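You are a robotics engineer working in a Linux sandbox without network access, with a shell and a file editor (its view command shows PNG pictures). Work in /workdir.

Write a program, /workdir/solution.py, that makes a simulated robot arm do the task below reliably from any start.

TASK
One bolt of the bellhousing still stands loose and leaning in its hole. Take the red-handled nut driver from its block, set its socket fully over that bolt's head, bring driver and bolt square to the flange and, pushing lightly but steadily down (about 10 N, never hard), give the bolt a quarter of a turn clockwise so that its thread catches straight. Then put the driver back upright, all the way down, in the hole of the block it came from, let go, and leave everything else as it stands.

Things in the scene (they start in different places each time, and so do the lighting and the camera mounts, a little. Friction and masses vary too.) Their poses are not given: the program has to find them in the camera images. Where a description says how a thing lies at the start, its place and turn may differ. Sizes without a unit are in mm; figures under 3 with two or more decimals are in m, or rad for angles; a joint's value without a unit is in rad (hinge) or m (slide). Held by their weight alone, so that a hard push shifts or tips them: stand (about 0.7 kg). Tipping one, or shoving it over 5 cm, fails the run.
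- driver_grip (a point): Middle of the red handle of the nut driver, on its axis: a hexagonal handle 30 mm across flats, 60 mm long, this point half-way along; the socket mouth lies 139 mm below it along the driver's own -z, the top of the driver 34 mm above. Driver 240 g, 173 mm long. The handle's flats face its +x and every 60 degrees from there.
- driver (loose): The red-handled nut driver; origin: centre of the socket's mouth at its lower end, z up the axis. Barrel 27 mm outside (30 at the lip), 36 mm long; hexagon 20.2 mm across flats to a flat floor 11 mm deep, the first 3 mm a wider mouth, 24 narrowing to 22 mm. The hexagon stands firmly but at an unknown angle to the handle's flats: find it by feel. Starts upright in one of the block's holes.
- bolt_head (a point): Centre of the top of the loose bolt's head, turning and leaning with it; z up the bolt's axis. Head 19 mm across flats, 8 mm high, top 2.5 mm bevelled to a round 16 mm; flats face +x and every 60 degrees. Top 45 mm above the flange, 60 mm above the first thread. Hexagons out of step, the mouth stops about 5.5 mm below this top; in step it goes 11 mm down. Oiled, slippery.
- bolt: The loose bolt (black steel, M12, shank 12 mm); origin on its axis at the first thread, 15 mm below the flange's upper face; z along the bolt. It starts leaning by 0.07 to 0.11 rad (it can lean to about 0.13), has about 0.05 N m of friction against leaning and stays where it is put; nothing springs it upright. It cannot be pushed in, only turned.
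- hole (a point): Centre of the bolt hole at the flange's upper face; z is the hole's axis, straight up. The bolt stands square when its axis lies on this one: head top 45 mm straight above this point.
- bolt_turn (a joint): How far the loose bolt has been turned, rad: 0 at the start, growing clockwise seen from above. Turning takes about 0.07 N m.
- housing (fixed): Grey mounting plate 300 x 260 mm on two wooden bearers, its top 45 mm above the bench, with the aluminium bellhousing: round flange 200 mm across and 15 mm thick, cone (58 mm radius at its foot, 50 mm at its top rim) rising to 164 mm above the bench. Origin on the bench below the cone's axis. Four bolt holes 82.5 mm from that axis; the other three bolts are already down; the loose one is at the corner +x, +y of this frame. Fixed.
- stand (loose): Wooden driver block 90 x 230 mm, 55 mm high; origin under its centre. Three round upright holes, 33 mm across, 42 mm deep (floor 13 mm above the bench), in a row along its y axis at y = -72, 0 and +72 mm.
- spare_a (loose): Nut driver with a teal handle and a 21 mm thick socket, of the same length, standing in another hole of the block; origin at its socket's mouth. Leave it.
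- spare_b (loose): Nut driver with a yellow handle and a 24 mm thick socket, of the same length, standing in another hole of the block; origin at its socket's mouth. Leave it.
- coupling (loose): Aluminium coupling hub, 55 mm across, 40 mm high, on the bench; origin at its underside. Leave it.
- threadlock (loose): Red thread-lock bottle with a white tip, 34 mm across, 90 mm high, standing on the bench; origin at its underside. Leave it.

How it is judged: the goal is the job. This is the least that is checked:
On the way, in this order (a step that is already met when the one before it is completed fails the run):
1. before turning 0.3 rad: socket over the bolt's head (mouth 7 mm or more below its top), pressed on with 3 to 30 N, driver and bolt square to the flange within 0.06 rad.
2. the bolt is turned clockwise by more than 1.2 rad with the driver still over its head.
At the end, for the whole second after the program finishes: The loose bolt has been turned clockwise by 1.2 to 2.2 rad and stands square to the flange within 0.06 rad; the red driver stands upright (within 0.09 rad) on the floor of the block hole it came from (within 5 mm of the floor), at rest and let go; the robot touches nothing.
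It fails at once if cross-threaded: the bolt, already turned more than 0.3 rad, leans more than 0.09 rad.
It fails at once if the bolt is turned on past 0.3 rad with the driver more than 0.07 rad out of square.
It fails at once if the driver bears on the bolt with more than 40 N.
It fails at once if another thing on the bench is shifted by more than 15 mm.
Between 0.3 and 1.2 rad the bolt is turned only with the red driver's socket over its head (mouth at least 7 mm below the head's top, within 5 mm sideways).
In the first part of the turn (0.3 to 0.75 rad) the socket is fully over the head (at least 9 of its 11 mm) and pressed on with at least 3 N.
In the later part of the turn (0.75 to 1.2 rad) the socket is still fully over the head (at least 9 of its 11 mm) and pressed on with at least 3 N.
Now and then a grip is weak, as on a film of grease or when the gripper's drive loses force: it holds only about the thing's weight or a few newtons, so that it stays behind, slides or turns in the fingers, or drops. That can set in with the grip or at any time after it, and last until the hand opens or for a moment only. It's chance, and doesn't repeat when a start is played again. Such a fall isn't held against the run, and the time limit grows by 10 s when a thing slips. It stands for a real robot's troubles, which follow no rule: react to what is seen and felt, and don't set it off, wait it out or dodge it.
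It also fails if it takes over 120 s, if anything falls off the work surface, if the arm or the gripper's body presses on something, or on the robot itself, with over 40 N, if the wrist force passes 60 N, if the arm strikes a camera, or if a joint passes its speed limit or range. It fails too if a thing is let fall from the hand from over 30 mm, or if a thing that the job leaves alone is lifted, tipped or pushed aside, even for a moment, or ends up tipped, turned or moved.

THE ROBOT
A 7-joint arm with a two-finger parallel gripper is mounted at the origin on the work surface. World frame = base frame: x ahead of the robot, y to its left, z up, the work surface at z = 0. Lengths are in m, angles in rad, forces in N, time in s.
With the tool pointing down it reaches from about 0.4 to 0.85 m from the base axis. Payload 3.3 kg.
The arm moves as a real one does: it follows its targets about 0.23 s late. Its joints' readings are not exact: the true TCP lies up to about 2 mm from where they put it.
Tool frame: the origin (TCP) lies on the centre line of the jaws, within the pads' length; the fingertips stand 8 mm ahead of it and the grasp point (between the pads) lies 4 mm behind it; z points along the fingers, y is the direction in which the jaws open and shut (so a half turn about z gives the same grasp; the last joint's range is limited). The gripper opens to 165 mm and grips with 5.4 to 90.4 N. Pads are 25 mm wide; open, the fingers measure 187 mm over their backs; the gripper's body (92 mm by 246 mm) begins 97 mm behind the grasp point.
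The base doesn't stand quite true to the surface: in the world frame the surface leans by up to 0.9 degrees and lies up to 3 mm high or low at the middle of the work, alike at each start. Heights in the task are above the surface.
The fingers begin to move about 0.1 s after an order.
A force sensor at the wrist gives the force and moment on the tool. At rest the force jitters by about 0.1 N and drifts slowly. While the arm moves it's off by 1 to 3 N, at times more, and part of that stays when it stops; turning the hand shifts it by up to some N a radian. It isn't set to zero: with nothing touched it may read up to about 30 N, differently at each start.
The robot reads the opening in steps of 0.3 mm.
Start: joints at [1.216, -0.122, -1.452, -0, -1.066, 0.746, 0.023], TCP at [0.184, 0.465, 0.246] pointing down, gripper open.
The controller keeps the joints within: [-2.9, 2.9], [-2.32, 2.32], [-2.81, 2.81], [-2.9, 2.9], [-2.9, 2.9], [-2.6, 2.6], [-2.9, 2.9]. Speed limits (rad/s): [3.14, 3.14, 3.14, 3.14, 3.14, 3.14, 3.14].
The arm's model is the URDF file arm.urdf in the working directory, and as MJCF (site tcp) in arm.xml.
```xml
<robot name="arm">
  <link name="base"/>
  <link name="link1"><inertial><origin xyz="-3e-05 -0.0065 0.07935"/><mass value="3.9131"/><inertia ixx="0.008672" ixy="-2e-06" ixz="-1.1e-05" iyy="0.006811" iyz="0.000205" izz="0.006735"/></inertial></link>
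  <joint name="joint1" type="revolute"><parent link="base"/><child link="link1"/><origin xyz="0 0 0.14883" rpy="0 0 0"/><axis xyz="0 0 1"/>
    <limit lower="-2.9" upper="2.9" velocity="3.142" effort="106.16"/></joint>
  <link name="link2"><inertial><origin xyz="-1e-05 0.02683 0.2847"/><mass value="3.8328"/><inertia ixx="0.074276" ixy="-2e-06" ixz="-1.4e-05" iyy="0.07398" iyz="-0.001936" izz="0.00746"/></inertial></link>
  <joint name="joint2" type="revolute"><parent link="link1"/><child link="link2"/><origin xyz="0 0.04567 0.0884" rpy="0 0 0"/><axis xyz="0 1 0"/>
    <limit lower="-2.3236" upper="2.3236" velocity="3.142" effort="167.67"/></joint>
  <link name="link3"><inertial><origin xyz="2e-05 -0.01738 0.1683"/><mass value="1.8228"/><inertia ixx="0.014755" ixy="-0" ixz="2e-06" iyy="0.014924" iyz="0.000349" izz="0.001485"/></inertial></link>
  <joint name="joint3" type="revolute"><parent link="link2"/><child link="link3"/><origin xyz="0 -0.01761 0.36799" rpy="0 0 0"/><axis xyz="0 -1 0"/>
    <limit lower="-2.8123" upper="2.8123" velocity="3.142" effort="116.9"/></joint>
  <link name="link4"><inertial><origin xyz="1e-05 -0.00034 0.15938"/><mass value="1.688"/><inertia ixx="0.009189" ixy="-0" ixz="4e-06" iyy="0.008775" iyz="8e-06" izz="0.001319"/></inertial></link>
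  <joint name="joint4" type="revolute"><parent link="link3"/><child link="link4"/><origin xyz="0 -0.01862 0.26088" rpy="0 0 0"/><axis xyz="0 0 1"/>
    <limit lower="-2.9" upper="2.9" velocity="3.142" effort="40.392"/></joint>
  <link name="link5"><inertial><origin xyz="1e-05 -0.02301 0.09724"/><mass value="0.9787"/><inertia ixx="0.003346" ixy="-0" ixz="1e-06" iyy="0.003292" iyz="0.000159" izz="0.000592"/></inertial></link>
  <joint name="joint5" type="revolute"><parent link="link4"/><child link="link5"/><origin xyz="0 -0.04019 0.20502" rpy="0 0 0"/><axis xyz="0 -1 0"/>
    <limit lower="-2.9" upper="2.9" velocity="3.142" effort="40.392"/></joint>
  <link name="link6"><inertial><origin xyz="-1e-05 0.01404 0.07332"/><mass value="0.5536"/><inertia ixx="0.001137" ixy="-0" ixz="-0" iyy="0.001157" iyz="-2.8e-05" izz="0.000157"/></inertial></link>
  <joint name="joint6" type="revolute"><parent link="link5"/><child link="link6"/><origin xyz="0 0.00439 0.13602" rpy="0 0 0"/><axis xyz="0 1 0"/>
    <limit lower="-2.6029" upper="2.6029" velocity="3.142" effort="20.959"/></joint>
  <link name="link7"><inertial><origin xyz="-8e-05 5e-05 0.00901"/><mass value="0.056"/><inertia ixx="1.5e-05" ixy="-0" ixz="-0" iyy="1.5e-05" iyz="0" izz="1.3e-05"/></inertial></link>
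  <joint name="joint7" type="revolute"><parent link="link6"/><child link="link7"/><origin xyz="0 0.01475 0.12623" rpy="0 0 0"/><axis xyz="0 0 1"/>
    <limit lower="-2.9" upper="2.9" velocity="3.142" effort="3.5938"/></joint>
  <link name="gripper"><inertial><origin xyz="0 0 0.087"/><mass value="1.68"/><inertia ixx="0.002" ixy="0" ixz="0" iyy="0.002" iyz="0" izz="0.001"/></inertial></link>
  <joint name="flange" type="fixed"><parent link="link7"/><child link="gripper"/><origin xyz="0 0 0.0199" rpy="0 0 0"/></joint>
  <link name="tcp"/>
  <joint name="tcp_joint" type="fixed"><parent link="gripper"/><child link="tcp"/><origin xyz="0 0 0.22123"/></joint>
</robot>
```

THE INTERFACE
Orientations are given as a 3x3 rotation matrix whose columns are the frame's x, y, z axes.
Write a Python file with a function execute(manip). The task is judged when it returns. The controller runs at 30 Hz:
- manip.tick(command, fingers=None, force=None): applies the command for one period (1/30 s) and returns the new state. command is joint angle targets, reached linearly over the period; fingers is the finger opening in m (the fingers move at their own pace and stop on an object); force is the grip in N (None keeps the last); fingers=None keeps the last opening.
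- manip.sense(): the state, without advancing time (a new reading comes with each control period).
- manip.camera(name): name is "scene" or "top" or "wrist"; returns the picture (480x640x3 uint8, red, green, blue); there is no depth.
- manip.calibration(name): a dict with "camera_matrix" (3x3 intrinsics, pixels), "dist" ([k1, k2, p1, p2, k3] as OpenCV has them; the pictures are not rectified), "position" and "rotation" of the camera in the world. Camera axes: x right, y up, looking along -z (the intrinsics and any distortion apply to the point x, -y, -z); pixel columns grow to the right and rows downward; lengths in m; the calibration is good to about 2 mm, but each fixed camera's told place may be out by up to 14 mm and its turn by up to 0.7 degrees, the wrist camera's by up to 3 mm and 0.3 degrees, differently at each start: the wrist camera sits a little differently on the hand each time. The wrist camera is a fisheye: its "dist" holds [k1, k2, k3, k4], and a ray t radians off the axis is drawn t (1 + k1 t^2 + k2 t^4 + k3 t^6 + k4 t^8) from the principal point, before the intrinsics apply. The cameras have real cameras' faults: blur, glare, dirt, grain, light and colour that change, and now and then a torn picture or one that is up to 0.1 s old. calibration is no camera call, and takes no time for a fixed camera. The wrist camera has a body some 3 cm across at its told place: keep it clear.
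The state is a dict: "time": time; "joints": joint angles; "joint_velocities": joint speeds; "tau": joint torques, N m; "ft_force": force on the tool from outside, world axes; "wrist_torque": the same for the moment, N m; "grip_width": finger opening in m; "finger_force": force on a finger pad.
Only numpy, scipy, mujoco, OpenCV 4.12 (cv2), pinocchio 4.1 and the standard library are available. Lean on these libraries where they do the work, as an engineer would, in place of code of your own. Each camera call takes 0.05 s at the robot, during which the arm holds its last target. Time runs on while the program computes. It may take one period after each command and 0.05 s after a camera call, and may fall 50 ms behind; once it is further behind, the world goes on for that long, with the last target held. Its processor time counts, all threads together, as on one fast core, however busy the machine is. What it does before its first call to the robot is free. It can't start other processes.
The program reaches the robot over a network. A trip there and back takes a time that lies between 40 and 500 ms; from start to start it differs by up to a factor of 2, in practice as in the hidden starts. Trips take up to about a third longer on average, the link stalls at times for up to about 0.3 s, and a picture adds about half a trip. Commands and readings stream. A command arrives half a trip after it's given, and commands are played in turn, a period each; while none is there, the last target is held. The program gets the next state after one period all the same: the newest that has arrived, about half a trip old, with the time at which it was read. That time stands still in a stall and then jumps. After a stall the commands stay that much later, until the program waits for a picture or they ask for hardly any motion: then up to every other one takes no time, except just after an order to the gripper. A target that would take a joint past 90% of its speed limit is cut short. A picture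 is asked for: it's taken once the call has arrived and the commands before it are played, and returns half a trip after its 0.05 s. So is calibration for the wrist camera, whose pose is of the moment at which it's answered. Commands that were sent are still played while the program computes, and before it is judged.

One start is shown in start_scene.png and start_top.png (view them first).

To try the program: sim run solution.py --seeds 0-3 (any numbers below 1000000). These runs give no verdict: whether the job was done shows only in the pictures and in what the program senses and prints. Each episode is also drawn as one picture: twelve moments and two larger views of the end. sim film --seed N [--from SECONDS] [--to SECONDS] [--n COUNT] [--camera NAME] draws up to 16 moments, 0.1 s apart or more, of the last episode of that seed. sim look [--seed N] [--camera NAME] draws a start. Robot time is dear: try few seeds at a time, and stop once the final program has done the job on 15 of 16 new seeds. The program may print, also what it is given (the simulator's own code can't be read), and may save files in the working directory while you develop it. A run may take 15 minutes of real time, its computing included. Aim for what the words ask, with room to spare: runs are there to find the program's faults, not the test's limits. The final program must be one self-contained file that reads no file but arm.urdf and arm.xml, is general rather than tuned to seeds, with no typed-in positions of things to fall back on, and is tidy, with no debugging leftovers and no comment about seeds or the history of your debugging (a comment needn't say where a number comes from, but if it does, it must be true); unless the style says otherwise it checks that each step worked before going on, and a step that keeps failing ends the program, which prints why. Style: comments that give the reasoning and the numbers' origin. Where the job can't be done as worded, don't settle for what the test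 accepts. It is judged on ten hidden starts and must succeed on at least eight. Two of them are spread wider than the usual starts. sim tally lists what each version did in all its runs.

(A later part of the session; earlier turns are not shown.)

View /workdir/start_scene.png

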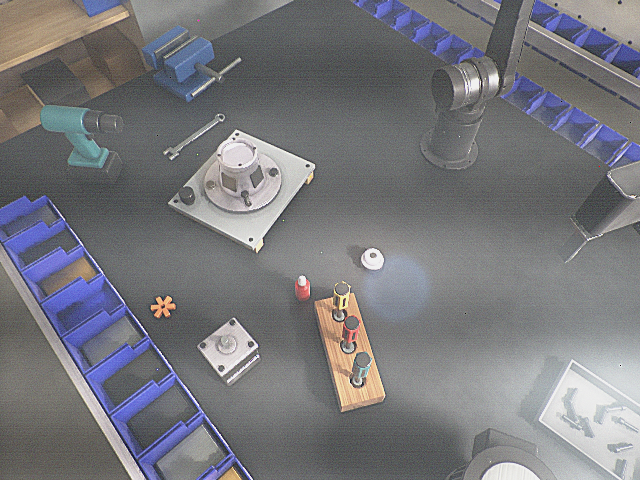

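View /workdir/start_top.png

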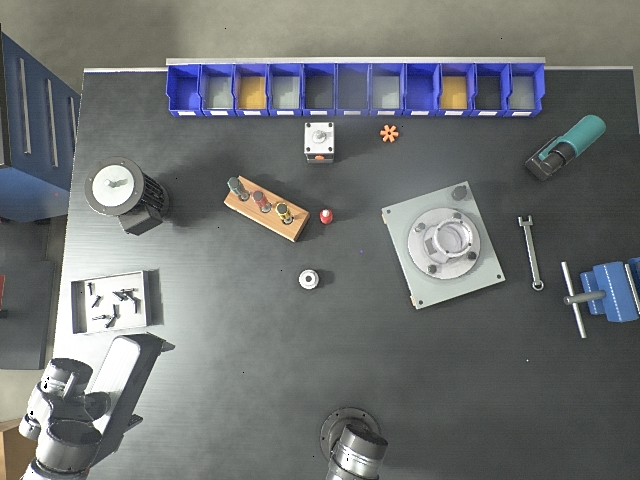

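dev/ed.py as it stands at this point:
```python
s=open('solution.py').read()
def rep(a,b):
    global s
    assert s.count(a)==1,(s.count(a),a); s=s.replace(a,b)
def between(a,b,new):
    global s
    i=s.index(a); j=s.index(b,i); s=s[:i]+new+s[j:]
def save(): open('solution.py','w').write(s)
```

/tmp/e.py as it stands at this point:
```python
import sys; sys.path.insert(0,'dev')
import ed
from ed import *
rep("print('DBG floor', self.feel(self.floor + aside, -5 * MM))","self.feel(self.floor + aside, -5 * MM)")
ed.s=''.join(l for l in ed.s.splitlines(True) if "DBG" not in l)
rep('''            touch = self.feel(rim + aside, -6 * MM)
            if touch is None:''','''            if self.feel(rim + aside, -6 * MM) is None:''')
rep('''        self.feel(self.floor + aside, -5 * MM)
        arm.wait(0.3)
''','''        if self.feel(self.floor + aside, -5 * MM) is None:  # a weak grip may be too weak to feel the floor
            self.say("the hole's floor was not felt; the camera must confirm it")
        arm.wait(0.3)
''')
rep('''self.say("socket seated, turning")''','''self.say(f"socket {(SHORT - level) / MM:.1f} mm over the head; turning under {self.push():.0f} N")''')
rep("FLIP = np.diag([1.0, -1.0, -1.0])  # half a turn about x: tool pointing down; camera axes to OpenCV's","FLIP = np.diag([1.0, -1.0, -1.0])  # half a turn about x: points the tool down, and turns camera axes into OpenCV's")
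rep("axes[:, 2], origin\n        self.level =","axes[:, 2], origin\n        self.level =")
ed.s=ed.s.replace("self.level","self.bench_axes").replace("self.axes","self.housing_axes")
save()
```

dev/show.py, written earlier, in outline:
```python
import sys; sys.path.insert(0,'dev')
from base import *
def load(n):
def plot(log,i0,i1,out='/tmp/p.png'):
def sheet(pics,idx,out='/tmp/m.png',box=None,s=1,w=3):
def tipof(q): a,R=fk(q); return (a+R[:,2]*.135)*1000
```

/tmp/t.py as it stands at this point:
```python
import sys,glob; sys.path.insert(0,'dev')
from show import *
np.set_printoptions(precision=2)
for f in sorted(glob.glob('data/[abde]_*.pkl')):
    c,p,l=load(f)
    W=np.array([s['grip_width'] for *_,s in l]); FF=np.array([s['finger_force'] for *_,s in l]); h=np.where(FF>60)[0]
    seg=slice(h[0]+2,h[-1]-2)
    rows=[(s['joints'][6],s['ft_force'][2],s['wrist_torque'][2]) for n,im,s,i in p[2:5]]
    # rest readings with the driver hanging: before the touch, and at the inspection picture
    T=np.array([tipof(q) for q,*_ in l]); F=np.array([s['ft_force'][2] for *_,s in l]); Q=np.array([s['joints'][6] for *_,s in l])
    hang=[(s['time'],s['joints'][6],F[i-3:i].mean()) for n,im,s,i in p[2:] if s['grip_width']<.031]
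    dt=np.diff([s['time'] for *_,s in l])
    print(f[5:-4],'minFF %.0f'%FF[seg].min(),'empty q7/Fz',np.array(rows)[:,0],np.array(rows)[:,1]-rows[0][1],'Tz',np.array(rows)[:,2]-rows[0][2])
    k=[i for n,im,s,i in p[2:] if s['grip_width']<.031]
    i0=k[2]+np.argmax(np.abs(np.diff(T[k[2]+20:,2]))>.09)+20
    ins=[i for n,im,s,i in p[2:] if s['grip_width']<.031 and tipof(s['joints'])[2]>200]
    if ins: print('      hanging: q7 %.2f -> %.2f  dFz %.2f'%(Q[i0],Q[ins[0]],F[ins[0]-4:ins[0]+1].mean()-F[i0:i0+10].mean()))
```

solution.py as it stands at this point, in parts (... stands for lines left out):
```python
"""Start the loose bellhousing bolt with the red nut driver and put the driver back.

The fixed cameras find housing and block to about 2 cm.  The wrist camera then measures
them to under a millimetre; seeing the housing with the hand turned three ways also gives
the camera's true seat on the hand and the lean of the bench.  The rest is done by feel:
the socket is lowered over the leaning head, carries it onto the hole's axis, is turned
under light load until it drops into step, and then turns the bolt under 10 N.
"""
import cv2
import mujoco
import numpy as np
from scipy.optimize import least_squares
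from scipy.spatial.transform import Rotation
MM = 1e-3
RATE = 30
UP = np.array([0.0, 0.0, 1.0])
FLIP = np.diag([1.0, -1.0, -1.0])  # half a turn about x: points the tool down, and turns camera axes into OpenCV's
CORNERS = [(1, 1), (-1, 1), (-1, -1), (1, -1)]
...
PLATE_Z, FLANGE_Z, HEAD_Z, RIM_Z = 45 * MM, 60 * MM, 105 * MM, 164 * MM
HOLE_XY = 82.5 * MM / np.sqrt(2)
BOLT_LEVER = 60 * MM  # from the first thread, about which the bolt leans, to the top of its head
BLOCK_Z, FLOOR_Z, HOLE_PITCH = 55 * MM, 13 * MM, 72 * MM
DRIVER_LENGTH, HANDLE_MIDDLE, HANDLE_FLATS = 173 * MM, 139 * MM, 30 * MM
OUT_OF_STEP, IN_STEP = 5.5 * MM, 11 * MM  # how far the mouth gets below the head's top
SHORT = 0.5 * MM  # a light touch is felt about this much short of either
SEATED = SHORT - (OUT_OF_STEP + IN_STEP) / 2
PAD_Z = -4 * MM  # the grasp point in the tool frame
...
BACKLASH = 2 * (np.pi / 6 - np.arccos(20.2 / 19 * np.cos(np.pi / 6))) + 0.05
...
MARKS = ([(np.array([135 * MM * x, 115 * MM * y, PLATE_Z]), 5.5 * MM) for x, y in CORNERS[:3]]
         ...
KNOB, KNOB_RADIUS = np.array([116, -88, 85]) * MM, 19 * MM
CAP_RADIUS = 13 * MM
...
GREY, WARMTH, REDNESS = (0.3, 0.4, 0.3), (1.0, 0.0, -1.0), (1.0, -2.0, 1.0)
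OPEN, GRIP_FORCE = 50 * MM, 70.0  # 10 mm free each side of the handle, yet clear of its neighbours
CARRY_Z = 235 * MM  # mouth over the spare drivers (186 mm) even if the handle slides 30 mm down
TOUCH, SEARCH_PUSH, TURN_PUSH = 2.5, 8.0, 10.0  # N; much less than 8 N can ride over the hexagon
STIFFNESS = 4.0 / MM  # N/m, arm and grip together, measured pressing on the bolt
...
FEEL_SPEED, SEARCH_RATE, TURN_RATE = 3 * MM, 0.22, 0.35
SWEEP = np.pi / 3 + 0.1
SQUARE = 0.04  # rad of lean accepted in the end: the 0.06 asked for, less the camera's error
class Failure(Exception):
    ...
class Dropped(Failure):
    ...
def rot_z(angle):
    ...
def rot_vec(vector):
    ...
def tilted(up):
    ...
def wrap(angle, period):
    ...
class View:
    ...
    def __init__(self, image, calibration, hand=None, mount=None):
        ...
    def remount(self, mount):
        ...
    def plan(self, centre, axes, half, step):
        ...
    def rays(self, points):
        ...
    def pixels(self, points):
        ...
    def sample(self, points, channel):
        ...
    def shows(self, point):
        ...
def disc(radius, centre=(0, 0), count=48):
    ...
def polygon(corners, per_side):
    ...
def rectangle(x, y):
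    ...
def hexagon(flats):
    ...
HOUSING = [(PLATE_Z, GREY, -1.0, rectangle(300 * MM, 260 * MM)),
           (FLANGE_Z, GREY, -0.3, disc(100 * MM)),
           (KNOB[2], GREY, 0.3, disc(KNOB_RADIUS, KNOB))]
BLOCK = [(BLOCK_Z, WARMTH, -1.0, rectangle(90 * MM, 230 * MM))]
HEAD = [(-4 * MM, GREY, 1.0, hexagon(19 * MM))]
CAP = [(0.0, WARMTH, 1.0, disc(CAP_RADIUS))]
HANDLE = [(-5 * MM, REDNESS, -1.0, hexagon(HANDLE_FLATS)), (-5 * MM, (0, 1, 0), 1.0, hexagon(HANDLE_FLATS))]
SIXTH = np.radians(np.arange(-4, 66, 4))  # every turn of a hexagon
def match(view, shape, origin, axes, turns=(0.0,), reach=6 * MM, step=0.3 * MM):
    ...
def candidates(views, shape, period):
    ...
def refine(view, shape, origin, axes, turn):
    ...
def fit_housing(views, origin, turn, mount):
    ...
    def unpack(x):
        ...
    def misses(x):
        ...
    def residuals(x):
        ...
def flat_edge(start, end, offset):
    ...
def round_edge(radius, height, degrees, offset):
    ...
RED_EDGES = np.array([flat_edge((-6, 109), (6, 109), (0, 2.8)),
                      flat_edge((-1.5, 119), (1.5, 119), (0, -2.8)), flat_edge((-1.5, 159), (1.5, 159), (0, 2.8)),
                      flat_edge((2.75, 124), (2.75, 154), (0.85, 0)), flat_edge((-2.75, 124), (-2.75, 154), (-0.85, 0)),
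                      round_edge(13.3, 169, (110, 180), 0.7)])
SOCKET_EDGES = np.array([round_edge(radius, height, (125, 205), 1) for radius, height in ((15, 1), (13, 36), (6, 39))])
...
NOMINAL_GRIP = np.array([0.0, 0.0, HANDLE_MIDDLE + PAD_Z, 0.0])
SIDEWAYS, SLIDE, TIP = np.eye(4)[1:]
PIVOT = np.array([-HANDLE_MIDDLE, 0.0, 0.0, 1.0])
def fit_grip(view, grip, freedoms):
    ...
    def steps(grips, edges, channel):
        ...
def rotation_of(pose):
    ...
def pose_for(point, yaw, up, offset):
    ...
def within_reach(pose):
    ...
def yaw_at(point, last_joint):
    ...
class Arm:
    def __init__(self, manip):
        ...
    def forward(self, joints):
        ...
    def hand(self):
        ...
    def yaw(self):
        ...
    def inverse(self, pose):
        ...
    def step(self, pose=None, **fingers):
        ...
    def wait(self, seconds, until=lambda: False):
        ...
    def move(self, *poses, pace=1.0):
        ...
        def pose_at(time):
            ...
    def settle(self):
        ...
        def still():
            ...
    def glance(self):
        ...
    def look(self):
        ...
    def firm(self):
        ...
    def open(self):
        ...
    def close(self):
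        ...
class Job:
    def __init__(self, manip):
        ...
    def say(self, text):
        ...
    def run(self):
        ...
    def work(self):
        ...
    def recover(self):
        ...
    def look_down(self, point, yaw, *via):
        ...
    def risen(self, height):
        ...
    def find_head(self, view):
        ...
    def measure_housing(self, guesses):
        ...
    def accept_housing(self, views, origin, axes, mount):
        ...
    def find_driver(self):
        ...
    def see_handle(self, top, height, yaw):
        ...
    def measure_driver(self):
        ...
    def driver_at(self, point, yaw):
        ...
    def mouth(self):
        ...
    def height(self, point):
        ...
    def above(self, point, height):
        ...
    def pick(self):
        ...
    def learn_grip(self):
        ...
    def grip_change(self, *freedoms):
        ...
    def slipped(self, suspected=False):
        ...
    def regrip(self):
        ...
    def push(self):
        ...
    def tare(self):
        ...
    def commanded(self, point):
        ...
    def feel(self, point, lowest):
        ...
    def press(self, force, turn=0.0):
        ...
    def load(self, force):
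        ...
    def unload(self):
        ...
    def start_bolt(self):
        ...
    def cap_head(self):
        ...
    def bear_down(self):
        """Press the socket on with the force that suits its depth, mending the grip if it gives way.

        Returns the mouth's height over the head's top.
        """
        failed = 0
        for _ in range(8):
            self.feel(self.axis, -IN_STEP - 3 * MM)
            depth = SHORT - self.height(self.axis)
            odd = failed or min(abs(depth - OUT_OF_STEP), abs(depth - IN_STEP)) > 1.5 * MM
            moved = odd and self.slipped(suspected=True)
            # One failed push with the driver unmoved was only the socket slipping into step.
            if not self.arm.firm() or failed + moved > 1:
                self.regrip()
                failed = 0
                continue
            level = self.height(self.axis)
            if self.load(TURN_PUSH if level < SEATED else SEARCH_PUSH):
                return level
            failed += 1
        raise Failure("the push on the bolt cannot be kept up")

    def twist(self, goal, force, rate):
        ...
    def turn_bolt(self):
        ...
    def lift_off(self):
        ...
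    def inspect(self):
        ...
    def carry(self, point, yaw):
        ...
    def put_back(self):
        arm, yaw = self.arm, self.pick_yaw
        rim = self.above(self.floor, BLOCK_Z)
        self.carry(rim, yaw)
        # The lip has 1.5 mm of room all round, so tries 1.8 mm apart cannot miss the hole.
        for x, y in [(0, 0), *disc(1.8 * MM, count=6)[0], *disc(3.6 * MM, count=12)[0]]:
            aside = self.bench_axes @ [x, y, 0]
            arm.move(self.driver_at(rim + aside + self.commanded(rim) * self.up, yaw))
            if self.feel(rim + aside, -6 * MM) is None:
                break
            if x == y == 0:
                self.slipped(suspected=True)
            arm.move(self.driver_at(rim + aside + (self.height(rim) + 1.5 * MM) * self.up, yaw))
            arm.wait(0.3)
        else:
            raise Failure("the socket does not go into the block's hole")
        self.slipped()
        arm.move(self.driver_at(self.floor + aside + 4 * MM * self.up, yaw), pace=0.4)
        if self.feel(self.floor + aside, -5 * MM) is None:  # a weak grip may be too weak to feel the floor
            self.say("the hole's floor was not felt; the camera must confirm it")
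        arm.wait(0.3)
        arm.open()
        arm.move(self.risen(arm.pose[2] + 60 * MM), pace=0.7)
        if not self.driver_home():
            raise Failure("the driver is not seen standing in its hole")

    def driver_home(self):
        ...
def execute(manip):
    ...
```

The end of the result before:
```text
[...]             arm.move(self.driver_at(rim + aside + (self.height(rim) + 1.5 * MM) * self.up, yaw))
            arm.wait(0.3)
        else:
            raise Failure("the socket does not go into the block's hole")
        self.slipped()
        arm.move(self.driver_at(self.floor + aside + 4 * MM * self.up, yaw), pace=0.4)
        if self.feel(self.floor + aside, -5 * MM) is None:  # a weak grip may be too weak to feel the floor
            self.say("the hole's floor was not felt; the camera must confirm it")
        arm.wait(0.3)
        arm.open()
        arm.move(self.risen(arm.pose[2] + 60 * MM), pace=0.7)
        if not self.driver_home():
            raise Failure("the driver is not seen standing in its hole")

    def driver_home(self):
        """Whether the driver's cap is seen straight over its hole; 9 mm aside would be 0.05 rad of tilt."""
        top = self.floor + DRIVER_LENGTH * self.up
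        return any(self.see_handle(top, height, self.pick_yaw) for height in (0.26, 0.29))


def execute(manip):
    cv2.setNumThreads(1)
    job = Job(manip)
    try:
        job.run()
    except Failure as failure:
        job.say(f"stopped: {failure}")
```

```bash
cd /workdir; cat > /tmp/e.py <<'E'
import sys; sys.path.insert(0,'dev')
from ed import *
rep('''            # One failed push with the driver unmoved was only the socket slipping into step.
            if not self.arm.firm() or failed + moved > 1:''','''            # With the driver unmoved, a failed push or two is only the socket working down over the head.
            if not self.arm.firm() or (failed and moved) or failed > 2:''')
rep("under light load until it drops into step, and then turns the bolt under 10 N.","under 8 N until it drops into step, and then turns the bolt under 10 N.\nA grip that gives way is noticed by force and camera, and renewed in the block or on the bolt.")
rep("so tries 1.8 mm apart cannot miss the hole.","so tries 1.8 mm apart find a hole up to 4 mm aside.")
save()
E
python3 /tmp/e.py; cat > /tmp/t.py <<'E'
import sys; sys.path.insert(0,'dev'); sys.path.insert(0,'.')
from show import *
import solution as S
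o=pickle.load(open('data/p0_0.pkl','rb'))
for k in range(24):
    V=[S.View(cv2.imread(f'pics/look_{8+2*k+j}.png')[...,::-1],o[n][1]) for j,n in enumerate(('top','scene'))]
    f=lambda C:[np.round([*c[0][:2],*c[1:]],2).tolist() for c in C]
    print(k+7,f(S.candidates(V,S.HOUSING,2*np.pi)),f(S.candidates(V,S.BLOCK,np.pi)))
E
python3 /tmp/t.py; sed -n 298,345p solution.py >/dev/null; sim run solution.py --seeds 100-107 | grep -v drawn
```

```text
7 [[0.5, -0.12, -0.32, 0.62], [0.51, -0.08, -0.28, 0.53]] [[0.5, 0.32, -0.21, 0.86], [0.5, 0.35, -0.19, 0.81]]
8 [[0.56, -0.16, 0.24, 0.67], [0.59, -0.14, -2.83, 0.42]] [[0.57, 0.36, -0.07, 0.84], [0.58, 0.35, -0.04, 0.73]]
9 [[0.6, -0.11, 0.28, 0.55], [0.59, -0.11, 0.24, 0.52]] [[0.52, 0.3, 0.35, 0.73], [0.49, 0.3, 0.36, 0.68]]
10 [[0.6, -0.2, -0.4, 0.59], [0.55, -0.22, -0.43, 0.48]] [[0.47, 0.27, 0.31, 0.9], [0.45, 0.25, 0.28, 0.76]]
11 [[0.45, -0.22, -0.48, 0.62], [0.47, -0.2, -0.53, 0.45]] [[0.54, 0.4, -0.45, 0.73], [0.49, 0.4, -0.49, 0.72]]
12 [[0.58, -0.05, -0.34, 0.64], [0.58, -0.04, -0.44, 0.47]] [[0.63, 0.28, -0.58, 0.9], [0.64, 0.28, -0.65, 0.73]]
13 [[0.51, -0.12, -0.26, 0.66], [0.54, -0.11, -0.24, 0.45]] [[0.43, 0.39, -0.21, 0.81], [0.45, 0.38, -0.19, 0.75]]
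14 [[0.5, -0.28, 0.35, 0.62], [0.47, -0.27, 0.34, 0.45]] [[0.66, 0.34, -0.4, 0.85], [0.63, 0.32, -0.36, 0.5]]
15 [[0.63, -0.03, -0.51, 0.6], [0.62, -0.02, -0.53, 0.58]] [[0.49, 0.25, -0.25, 0.88], [0.49, 0.25, -0.27, 0.83]]
16 [[0.58, -0.18, -0.15, 0.65], [0.59, -0.15, -0.18, 0.54]] [[0.6, 0.33, 0.05, 0.82], [0.63, 0.35, 0.11, 0.81]]
17 [[0.61, -0.23, -0.17, 0.61], [0.64, -0.2, -0.05, 0.43]] [[0.49, 0.34, 0.08, 0.89], [0.5, 0.33, 0.08, 0.7]]
18 [[0.5, -0.19, -0.46, 0.59], [0.5, -0.16, -0.45, 0.47]] [[0.52, 0.39, -0.03, 0.82], [0.52, 0.41, 0.06, 0.8]]
19 [[0.57, -0.12, -0.47, 0.63], [0.59, -0.12, -0.45, 0.47]] [[0.52, 0.3, -0.47, 0.9], [0.54, 0.29, -0.45, 0.75]]
20 [[0.48, -0.26, -0.01, 0.6], [0.46, -0.27, 0.02, 0.54]] [[0.5, 0.35, -0.06, 0.88], [0.49, 0.32, -0.0, 0.81]]
21 [[0.57, -0.18, -0.43, 0.58], [0.58, -0.21, -0.41, 0.46]] [[0.42, 0.29, -0.58, 0.88], [0.43, 0.25, -0.59, 0.8]]
22 [[0.5, -0.19, 0.15, 0.62], [0.5, -0.13, -3.03, 0.41]] [[0.53, 0.46, 0.65, 0.85], [0.56, 0.47, 0.61, 0.76]]
23 [[0.55, -0.19, -0.43, 0.6], [0.56, -0.16, -0.46, 0.43]] [[0.5, 0.39, -0.2, 0.87], [0.52, 0.4, -0.15, 0.78]]
24 [[0.59, -0.15, -0.04, 0.64], [0.59, -0.12, -0.02, 0.56]] [[0.45, 0.24, -0.13, 0.87], [0.46, 0.26, -0.19, 0.75]]
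25 [[0.63, -0.22, -0.13, 0.62], [0.61, -0.21, -0.24, 0.43]] [[0.56, 0.41, -0.11, 0.82], [0.59, 0.41, -0.18, 0.76]]
26 [[0.57, -0.2, 0.17, 0.65], [0.59, -0.16, 0.18, 0.5]] [[0.51, 0.45, -0.05, 0.88], [0.51, 0.48, -0.03, 0.79]]
27 [[0.48, -0.28, -0.22, 0.6], [0.49, -0.23, -0.22, 0.33]] [[0.51, 0.37, 0.3, 0.86], [0.53, 0.39, 0.32, 0.5]]
28 [[0.55, -0.02, -0.5, 0.63], [0.6, -0.01, -0.5, 0.48]] [[0.54, 0.42, 0.38, 0.83], [0.58, 0.43, 0.4, 0.8]]
29 [[0.43, -0.09, -0.24, 0.64], [0.45, -0.03, -0.24, 0.43]] [[0.39, 0.29, 0.02, 0.83], [0.43, 0.33, -0.01, 0.74]]
30 [[0.41, -0.15, 0.12, 0.69], [0.45, -0.13, 0.08, 0.52]] [[0.53, 0.3, -0.34, 0.88], [0.58, 0.3, -0.36, 0.77]]
seed 100: ran (69.58 s, 1.69 s of it while the program computed)
  peaks (forces smoothed over 0.04 s; joint_speed as a share of its limit): {'wrist_N': 9.85, 'joint_speed': 0.68}
  printed:
      10.9 s  bolt found, leaning 0.085 rad
      23.4 s  driver in hand
      35.2 s  feeling for the hexagon
      41.9 s  socket 10.8 mm over the head; turning under 11 N
      53.2 s  bolt turned 1.54 rad, leaning 0.003 rad
      68.1 s  done: the driver stands in its hole
seed 101: ran (69.69 s, 2.03 s of it while the program computed)
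  peaks (forces smoothed over 0.04 s; joint_speed as a share of its limit): {'wrist_N': 9.09, 'joint_speed': 0.7}
  printed:
      11.9 s  bolt found, leaning 0.067 rad
      24.2 s  driver in hand
      36.4 s  feeling for the hexagon
      41.5 s  socket 10.9 mm over the head; turning under 11 N
      52.8 s  bolt turned 1.55 rad, leaning 0.011 rad
      68.2 s  done: the driver stands in its hole
seed 102: ran (63.83 s, 1.76 s of it while the program computed)
  peaks (forces smoothed over 0.04 s; joint_speed as a share of its limit): {'wrist_N': 7.23, 'joint_speed': 0.7}
  printed:
      10.3 s  bolt found, leaning 0.066 rad
      21.0 s  driver in hand
      35.4 s  socket 11.8 mm over the head; turning under 9 N
      46.8 s  bolt turned 1.60 rad, leaning 0.013 rad
      62.4 s  done: the driver stands in its hole
seed 103: ran (73.67 s, 1.88 s of it while the program computed)
  peaks (forces smoothed over 0.04 s; joint_speed as a share of its limit): {'wrist_N': 8.63, 'joint_speed': 0.69}
  printed:
      12.5 s  bolt found, leaning 0.073 rad
      26.6 s  driver in hand
      38.3 s  feeling for the hexagon
      43.7 s  socket 9.9 mm over the head; turning under 9 N
      55.3 s  bolt turned 1.71 rad, leaning 0.007 rad
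      72.2 s  done: the driver stands in its hole
seed 104: ran (68.48 s, 1.75 s of it while the program computed)
  peaks (forces smoothed over 0.04 s; joint_speed as a share of its limit): {'wrist_N': 9.44, 'joint_speed': 0.7}
  printed:
      11.1 s  bolt found, leaning 0.071 rad
      22.4 s  driver in hand
      34.2 s  feeling for the hexagon
      41.1 s  socket 11.7 mm over the head; turning under 11 N
      52.1 s  bolt turned 1.52 rad, leaning 0.011 rad
      67.1 s  done: the driver stands in its hole
seed 105: ran (67.78 s, 1.51 s of it while the program computed)
  peaks (forces smoothed over 0.04 s; joint_speed as a share of its limit): {'wrist_N': 7.53, 'joint_speed': 0.67}
  printed:
      10.0 s  bolt found, leaning 0.070 rad
      23.1 s  driver in hand
      35.1 s  feeling for the hexagon
      39.1 s  socket 11.5 mm over the head; turning under 9 N
      50.4 s  bolt turned 1.63 rad, leaning 0.012 rad
      66.3 s  done: the driver stands in its hole
seed 106: ran (72.18 s, 1.75 s of it while the program computed)
  peaks (forces smoothed over 0.04 s; joint_speed as a share of its limit): {'wrist_N': 8.15, 'joint_speed': 0.69}
  printed:
      12.2 s  bolt found, leaning 0.067 rad
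      27.3 s  driver in hand
      41.9 s  socket 10.9 mm over the head; turning under 9 N
      54.0 s  bolt turned 1.82 rad, leaning 0.017 rad
      70.7 s  done: the driver stands in its hole
seed 107: ran (67.24 s, 1.9 s of it while the program computed)
  peaks (forces smoothed over 0.04 s; joint_speed as a share of its limit): {'wrist_N': 11.23, 'joint_speed': 0.73}
  printed:
      11.7 s  bolt found, leaning 0.084 rad
      24.0 s  driver in hand
      38.6 s  socket 10.9 mm over the head; turning under 10 N
      50.4 s  bolt turned 1.67 rad, leaning 0.005 rad
      65.8 s  done: the driver stands in its hole
8 run
```

```bash
cd /workdir && md5sum solution.py && wc -l solution.py && sim run solution.py --seeds 108-115 2>&1 | tail -150
```

```text
3af7ab713585075bf7c46067155ae8b5  solution.py
976 solution.py
seed 108: ran (68.62 s, 1.18 s of it while the program computed)
  peaks (forces smoothed over 0.04 s; joint_speed as a share of its limit): {'wrist_N': 9.86, 'joint_speed': 0.7}
  printed:
      10.8 s  bolt found, leaning 0.085 rad
      21.8 s  driver in hand
      34.2 s  feeling for the hexagon
      40.9 s  socket 11.3 mm over the head; turning under 12 N
      52.1 s  bolt turned 1.62 rad, leaning 0.007 rad
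      67.2 s  done: the driver stands in its hole
seed 109: ran (68.95 s, 1.36 s of it while the program computed)
  peaks (forces smoothed over 0.04 s; joint_speed as a share of its limit): {'wrist_N': 8.9, 'joint_speed': 0.69}
  printed:
      10.8 s  bolt found, leaning 0.067 rad
      21.8 s  driver in hand
      34.2 s  feeling for the hexagon
      39.2 s  socket 11.4 mm over the head; turning under 10 N
      50.7 s  bolt turned 1.53 rad, leaning 0.009 rad
      67.5 s  done: the driver stands in its hole
seed 110: ran (64.98 s, 1.58 s of it while the program computed)
  peaks (forces smoothed over 0.04 s; joint_speed as a share of its limit): {'wrist_N': 7.97, 'joint_speed': 0.7}
  printed:
      10.1 s  bolt found, leaning 0.091 rad
      21.1 s  driver in hand
      32.4 s  feeling for the hexagon
      36.9 s  socket 10.8 mm over the head; turning under 10 N
      48.0 s  bolt turned 1.56 rad, leaning 0.013 rad
      63.5 s  done: the driver stands in its hole
seed 111: ran (69.53 s, 1.32 s of it while the program computed)
  peaks (forces smoothed over 0.04 s; joint_speed as a share of its limit): {'wrist_N': 8.18, 'joint_speed': 0.74}
  printed:
      11.3 s  bolt found, leaning 0.081 rad
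      23.9 s  driver in hand
      36.6 s  feeling for the hexagon
      41.2 s  socket 11.3 mm over the head; turning under 10 N
      52.7 s  bolt turned 1.46 rad, leaning 0.011 rad
      68.1 s  done: the driver stands in its hole
seed 112: ran (68.33 s, 1.35 s of it while the program computed)
  peaks (forces smoothed over 0.04 s; joint_speed as a share of its limit): {'wrist_N': 7.98, 'joint_speed': 0.69}
  printed:
      11.2 s  bolt found, leaning 0.074 rad
      23.3 s  driver in hand
      37.2 s  socket 11.1 mm over the head; turning under 10 N
      51.2 s  bolt turned 1.79 rad, leaning 0.015 rad
      66.8 s  done: the driver stands in its hole
seed 113: ran (68.43 s, 1.43 s of it while the program computed)
  peaks (forces smoothed over 0.04 s; joint_speed as a share of its limit): {'wrist_N': 9.41, 'joint_speed': 0.7}
  printed:
      10.4 s  bolt found, leaning 0.082 rad
      21.7 s  driver in hand
      33.8 s  feeling for the hexagon
      40.0 s  socket 11.0 mm over the head; turning under 9 N
      51.1 s  bolt turned 1.54 rad, leaning 0.010 rad
      67.0 s  done: the driver stands in its hole
seed 114: ran (65.43 s, 1.86 s of it while the program computed)
  peaks (forces smoothed over 0.04 s; joint_speed as a share of its limit): {'wrist_N': 9.73, 'joint_speed': 0.7}
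  printed:
      10.2 s  bolt found, leaning 0.082 rad
      22.4 s  driver in hand
      36.0 s  socket 10.1 mm over the head; turning under 9 N
      49.3 s  bolt turned 1.91 rad, leaning 0.011 rad
      64.0 s  done: the driver stands in its hole
seed 115: ran (72.07 s, 1.54 s of it while the program computed)
  peaks (forces smoothed over 0.04 s; joint_speed as a share of its limit): {'wrist_N': 8.87, 'joint_speed': 0.7}
  printed:
      12.2 s  bolt found, leaning 0.080 rad
      25.9 s  driver in hand
      37.9 s  feeling for the hexagon
      42.7 s  socket 10.4 mm over the head; turning under 9 N
      54.6 s  bolt turned 1.52 rad, leaning 0.019 rad
      70.5 s  done: the driver stands in its hole
seed 108 drawn, picture: /workdir/pics/film_45_108.png
seed 109 drawn, picture: /workdir/pics/film_45_109.png
seed 110 drawn, picture: /workdir/pics/film_45_110.png
seed 111 drawn, picture: /workdir/pics/film_45_111.png
seed 112 drawn, picture: /workdir/pics/film_45_112.png
seed 113 drawn, picture: /workdir/pics/film_45_113.png
seed 114 drawn, picture: /workdir/pics/film_45_114.png
seed 115 drawn, picture: /workdir/pics/film_45_115.png
8 run
```

```bash
cd /workdir && ls pics/film_*_1[01][0-9].png; python3 -c "
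import cv2
print(cv2.imread('pics/film_45_114.png').shape)"; sim tally | tail -20
```

View /workdir/pics/film_45_114.png

```text
pics/film_37_100.png
pics/film_37_101.png
pics/film_37_102.png
pics/film_37_103.png
pics/film_37_104.png
pics/film_37_105.png
pics/film_37_106.png
pics/film_37_107.png
pics/film_45_108.png
pics/film_45_109.png
pics/film_45_110.png
pics/film_45_111.png
pics/film_45_112.png
pics/film_45_113.png
pics/film_45_114.png
pics/film_45_115.png
(1125, 1200, 3)
versions 1-3: 4 runs
version 4, dev/run.py: 2 runs, on seeds 2-3; peak wrist force 8 N, highest fall 0 mm, largest shift of a thing to be left alone 0 mm
version 5, dev/run.py: 4 runs, on seeds 9-12; peak wrist force 11 N, highest fall 23 mm, largest shift of a thing to be left alone 638 mm
version 6, dev/run.py: 1 runs, on seeds 13; peak wrist force 4 N, highest fall 0 mm, largest shift of a thing to be left alone 0 mm
version 7, dev/run.py: 1 runs, on seeds 12; peak wrist force 12 N, highest fall 13 mm, largest shift of a thing to be left alone 371 mm
version 8, dev/run.py: 4 runs, on seeds 12-15; peak wrist force 11 N, highest fall 0 mm, largest shift of a thing to be left alone 310 mm
version 9, dev/run.py: 1 runs, on seeds 12; peak wrist force 10 N, highest fall 0 mm, largest shift of a thing to be left alone 1 mm
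version 10, dev/run.py: 1 runs, on seeds 16; peak wrist force 9 N, highest fall 148 mm, largest shift of a thing to be left alone 198 mm
version 11, dev/run.py: 1 runs, on seeds 17; peak wrist force 13 N, highest fall 0 mm, largest shift of a thing to be left alone 0 mm
version 12, dev/run.py: 8 runs, on seeds 20-27; peak wrist force 11 N, highest fall 0 mm, largest shift of a thing to be left alone 0 mm
version 13, dev/run.py: 1 runs, on seeds 31; peak wrist force 9 N, highest fall 0 mm, largest shift of a thing to be left alone 1 mm
version 14, dev/run.py: 1 runs, on seeds 25; peak wrist force 12 N, highest fall 0 mm, largest shift of a thing to be left alone 1 mm
version 15, solution.py as it stands: 16 runs, on seeds 100-115; peak wrist force 11 N, highest fall 0 mm, largest shift of a thing to be left alone 0 mm
```

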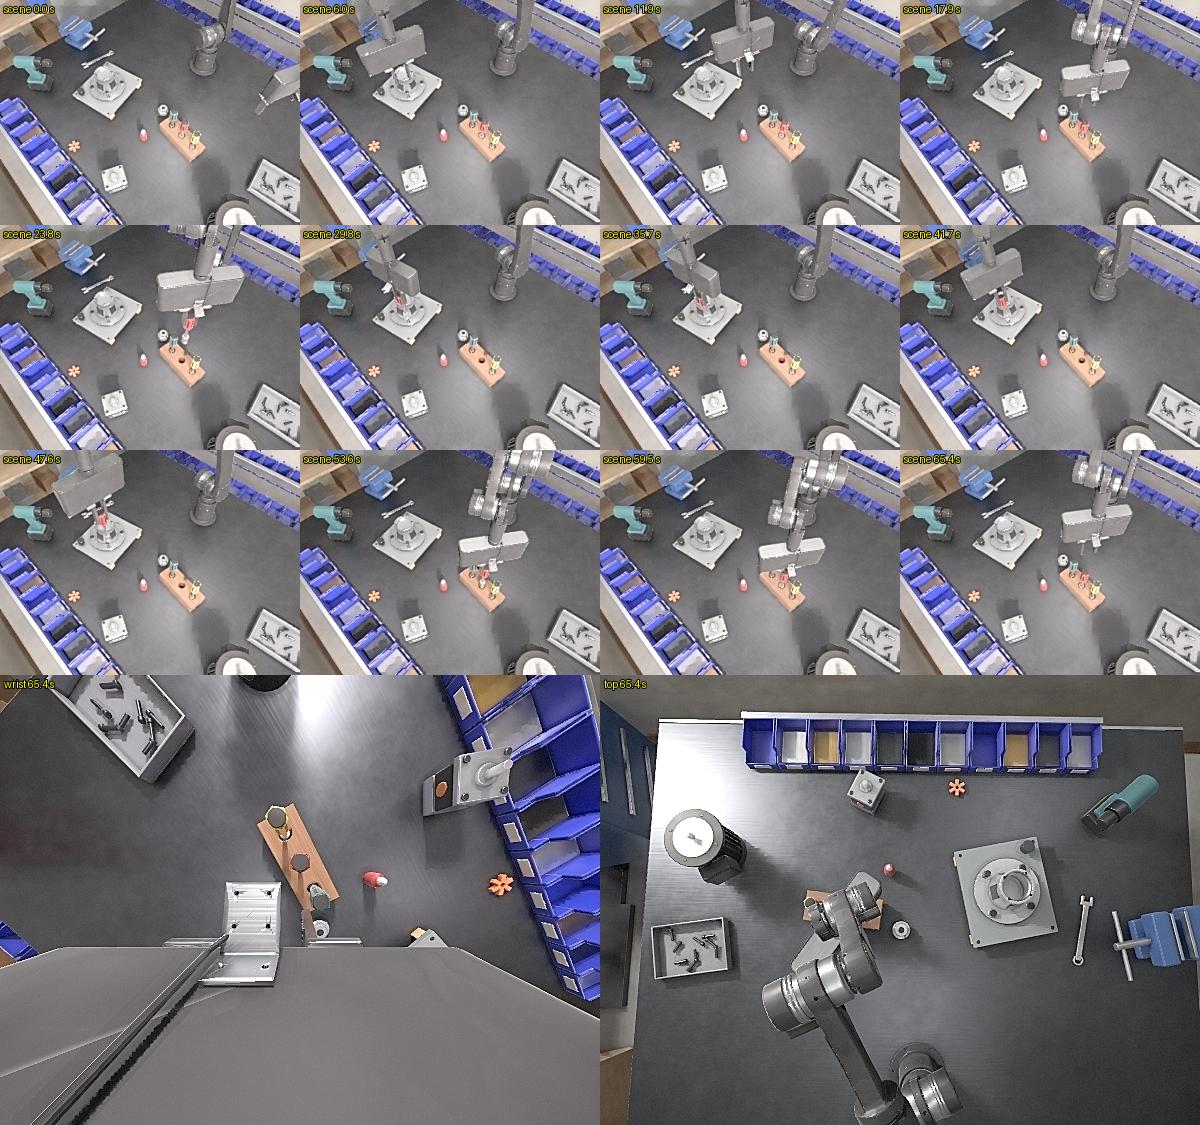

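```bash
cd /workdir && python3 -c "
import cv2, glob, numpy as np
fs=[glob.glob(f'pics/film_*_{s}.png')[0] for s in range(100,116)]
for k in range(2):
    tiles=[]
    for s,f in list(zip(range(100,116),fs))[8*k:8*k+8]:
        im=cv2.imread(f)
        a=im[0:225,0:300]; b=im[450:675,900:1200]; w=im[725:950,150:450]
        t=np.hstack([a,b,w]).copy()
        cv2.putText(t,str(s),(5,215),0,0.7,(0,255,255),2)
        tiles.append(t)
    cv2.imwrite(f'dev/ends{k}.png',np.vstack([np.hstack(tiles[i:i+2]) for i in range(0,8,2)]))
"; grep -n -i -E "seed|dbg|debug|open\(" solution.py
```

View /workdir/dev/ends0.png

View /workdir/dev/ends1.png

```text
440:    def open(self):
498:        self.arm.open()
642:            arm.open()
959:        arm.open()
```

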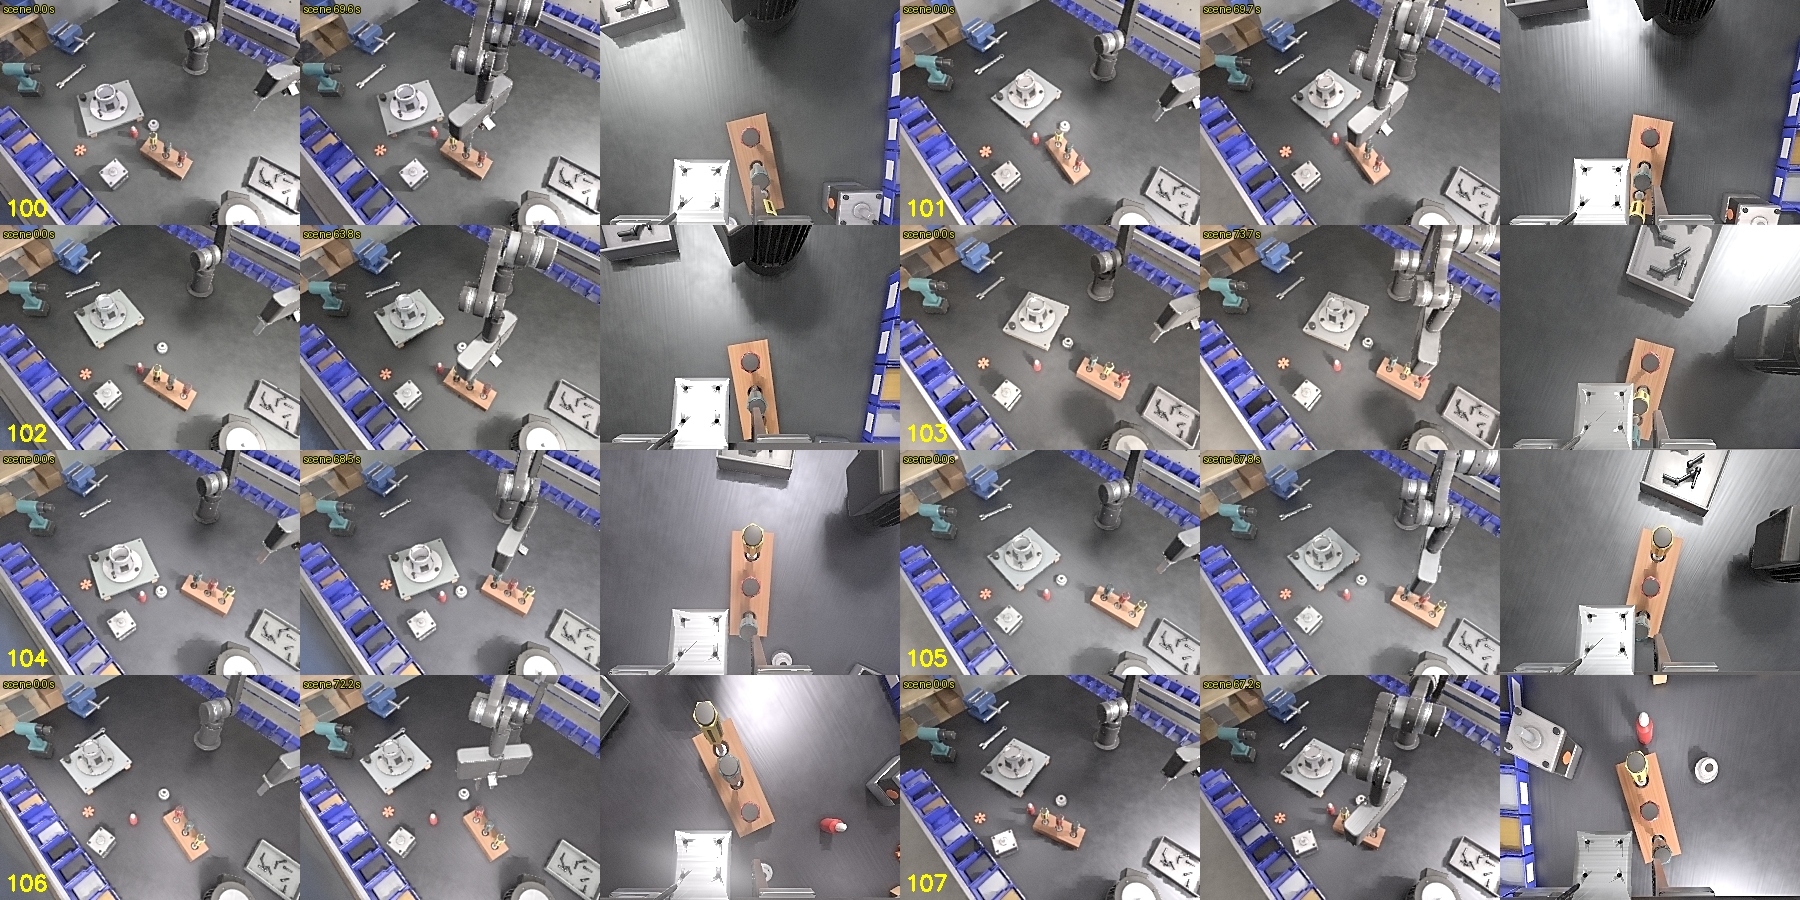

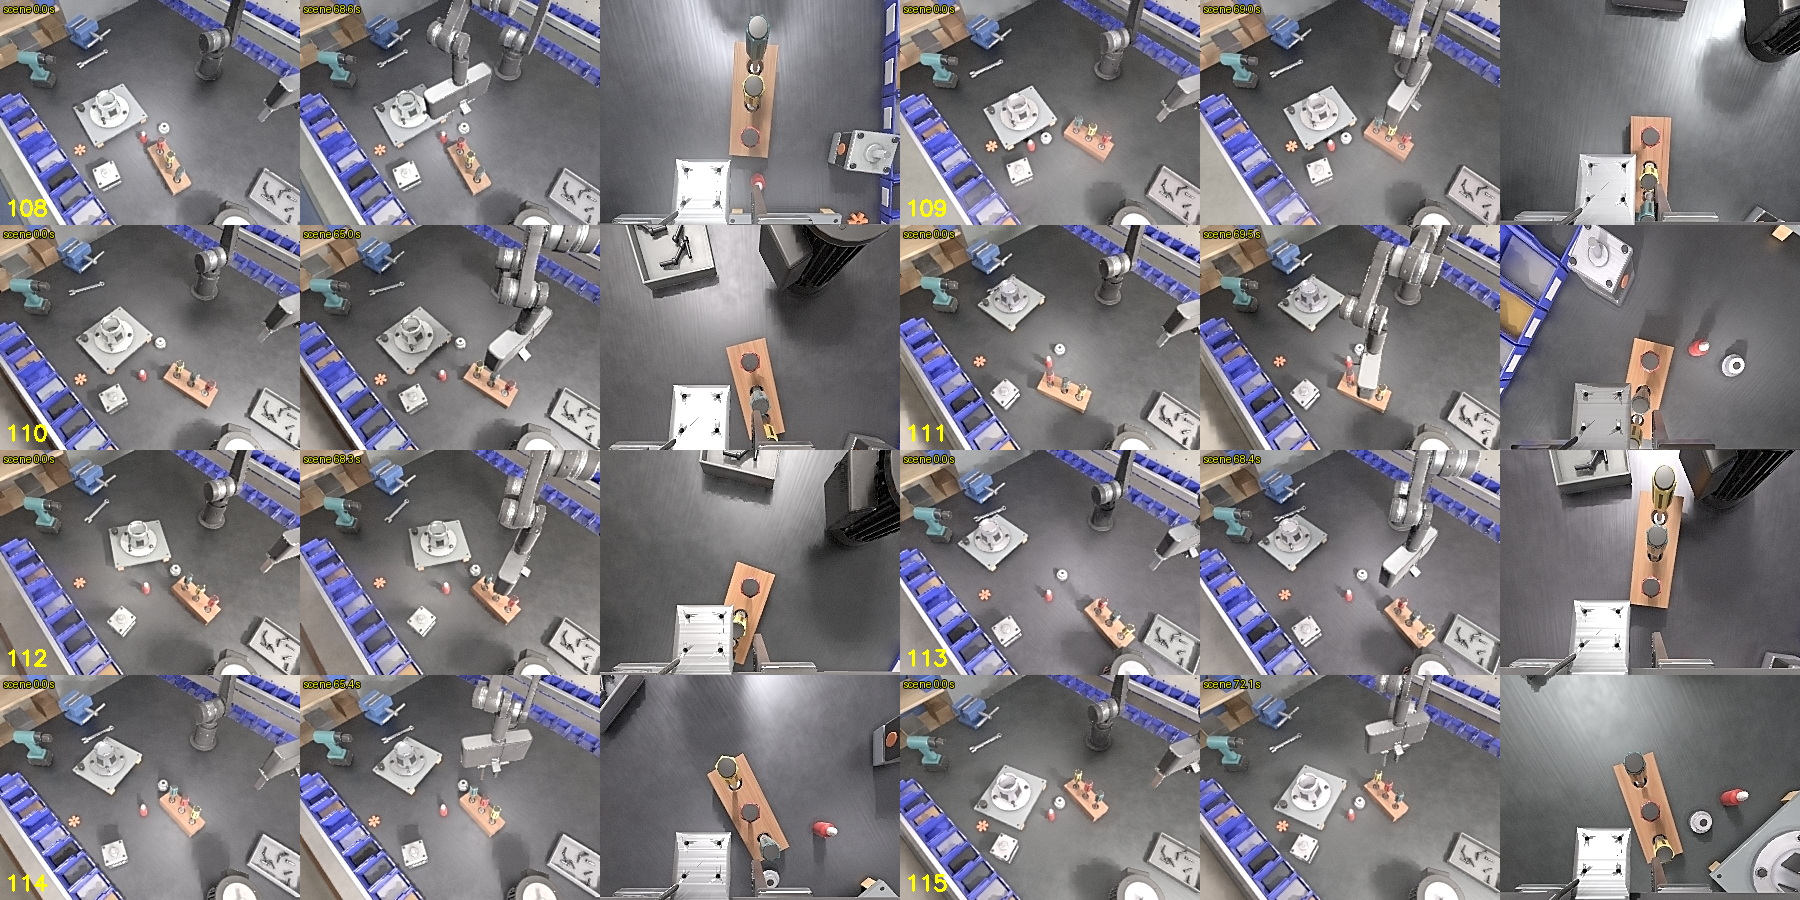

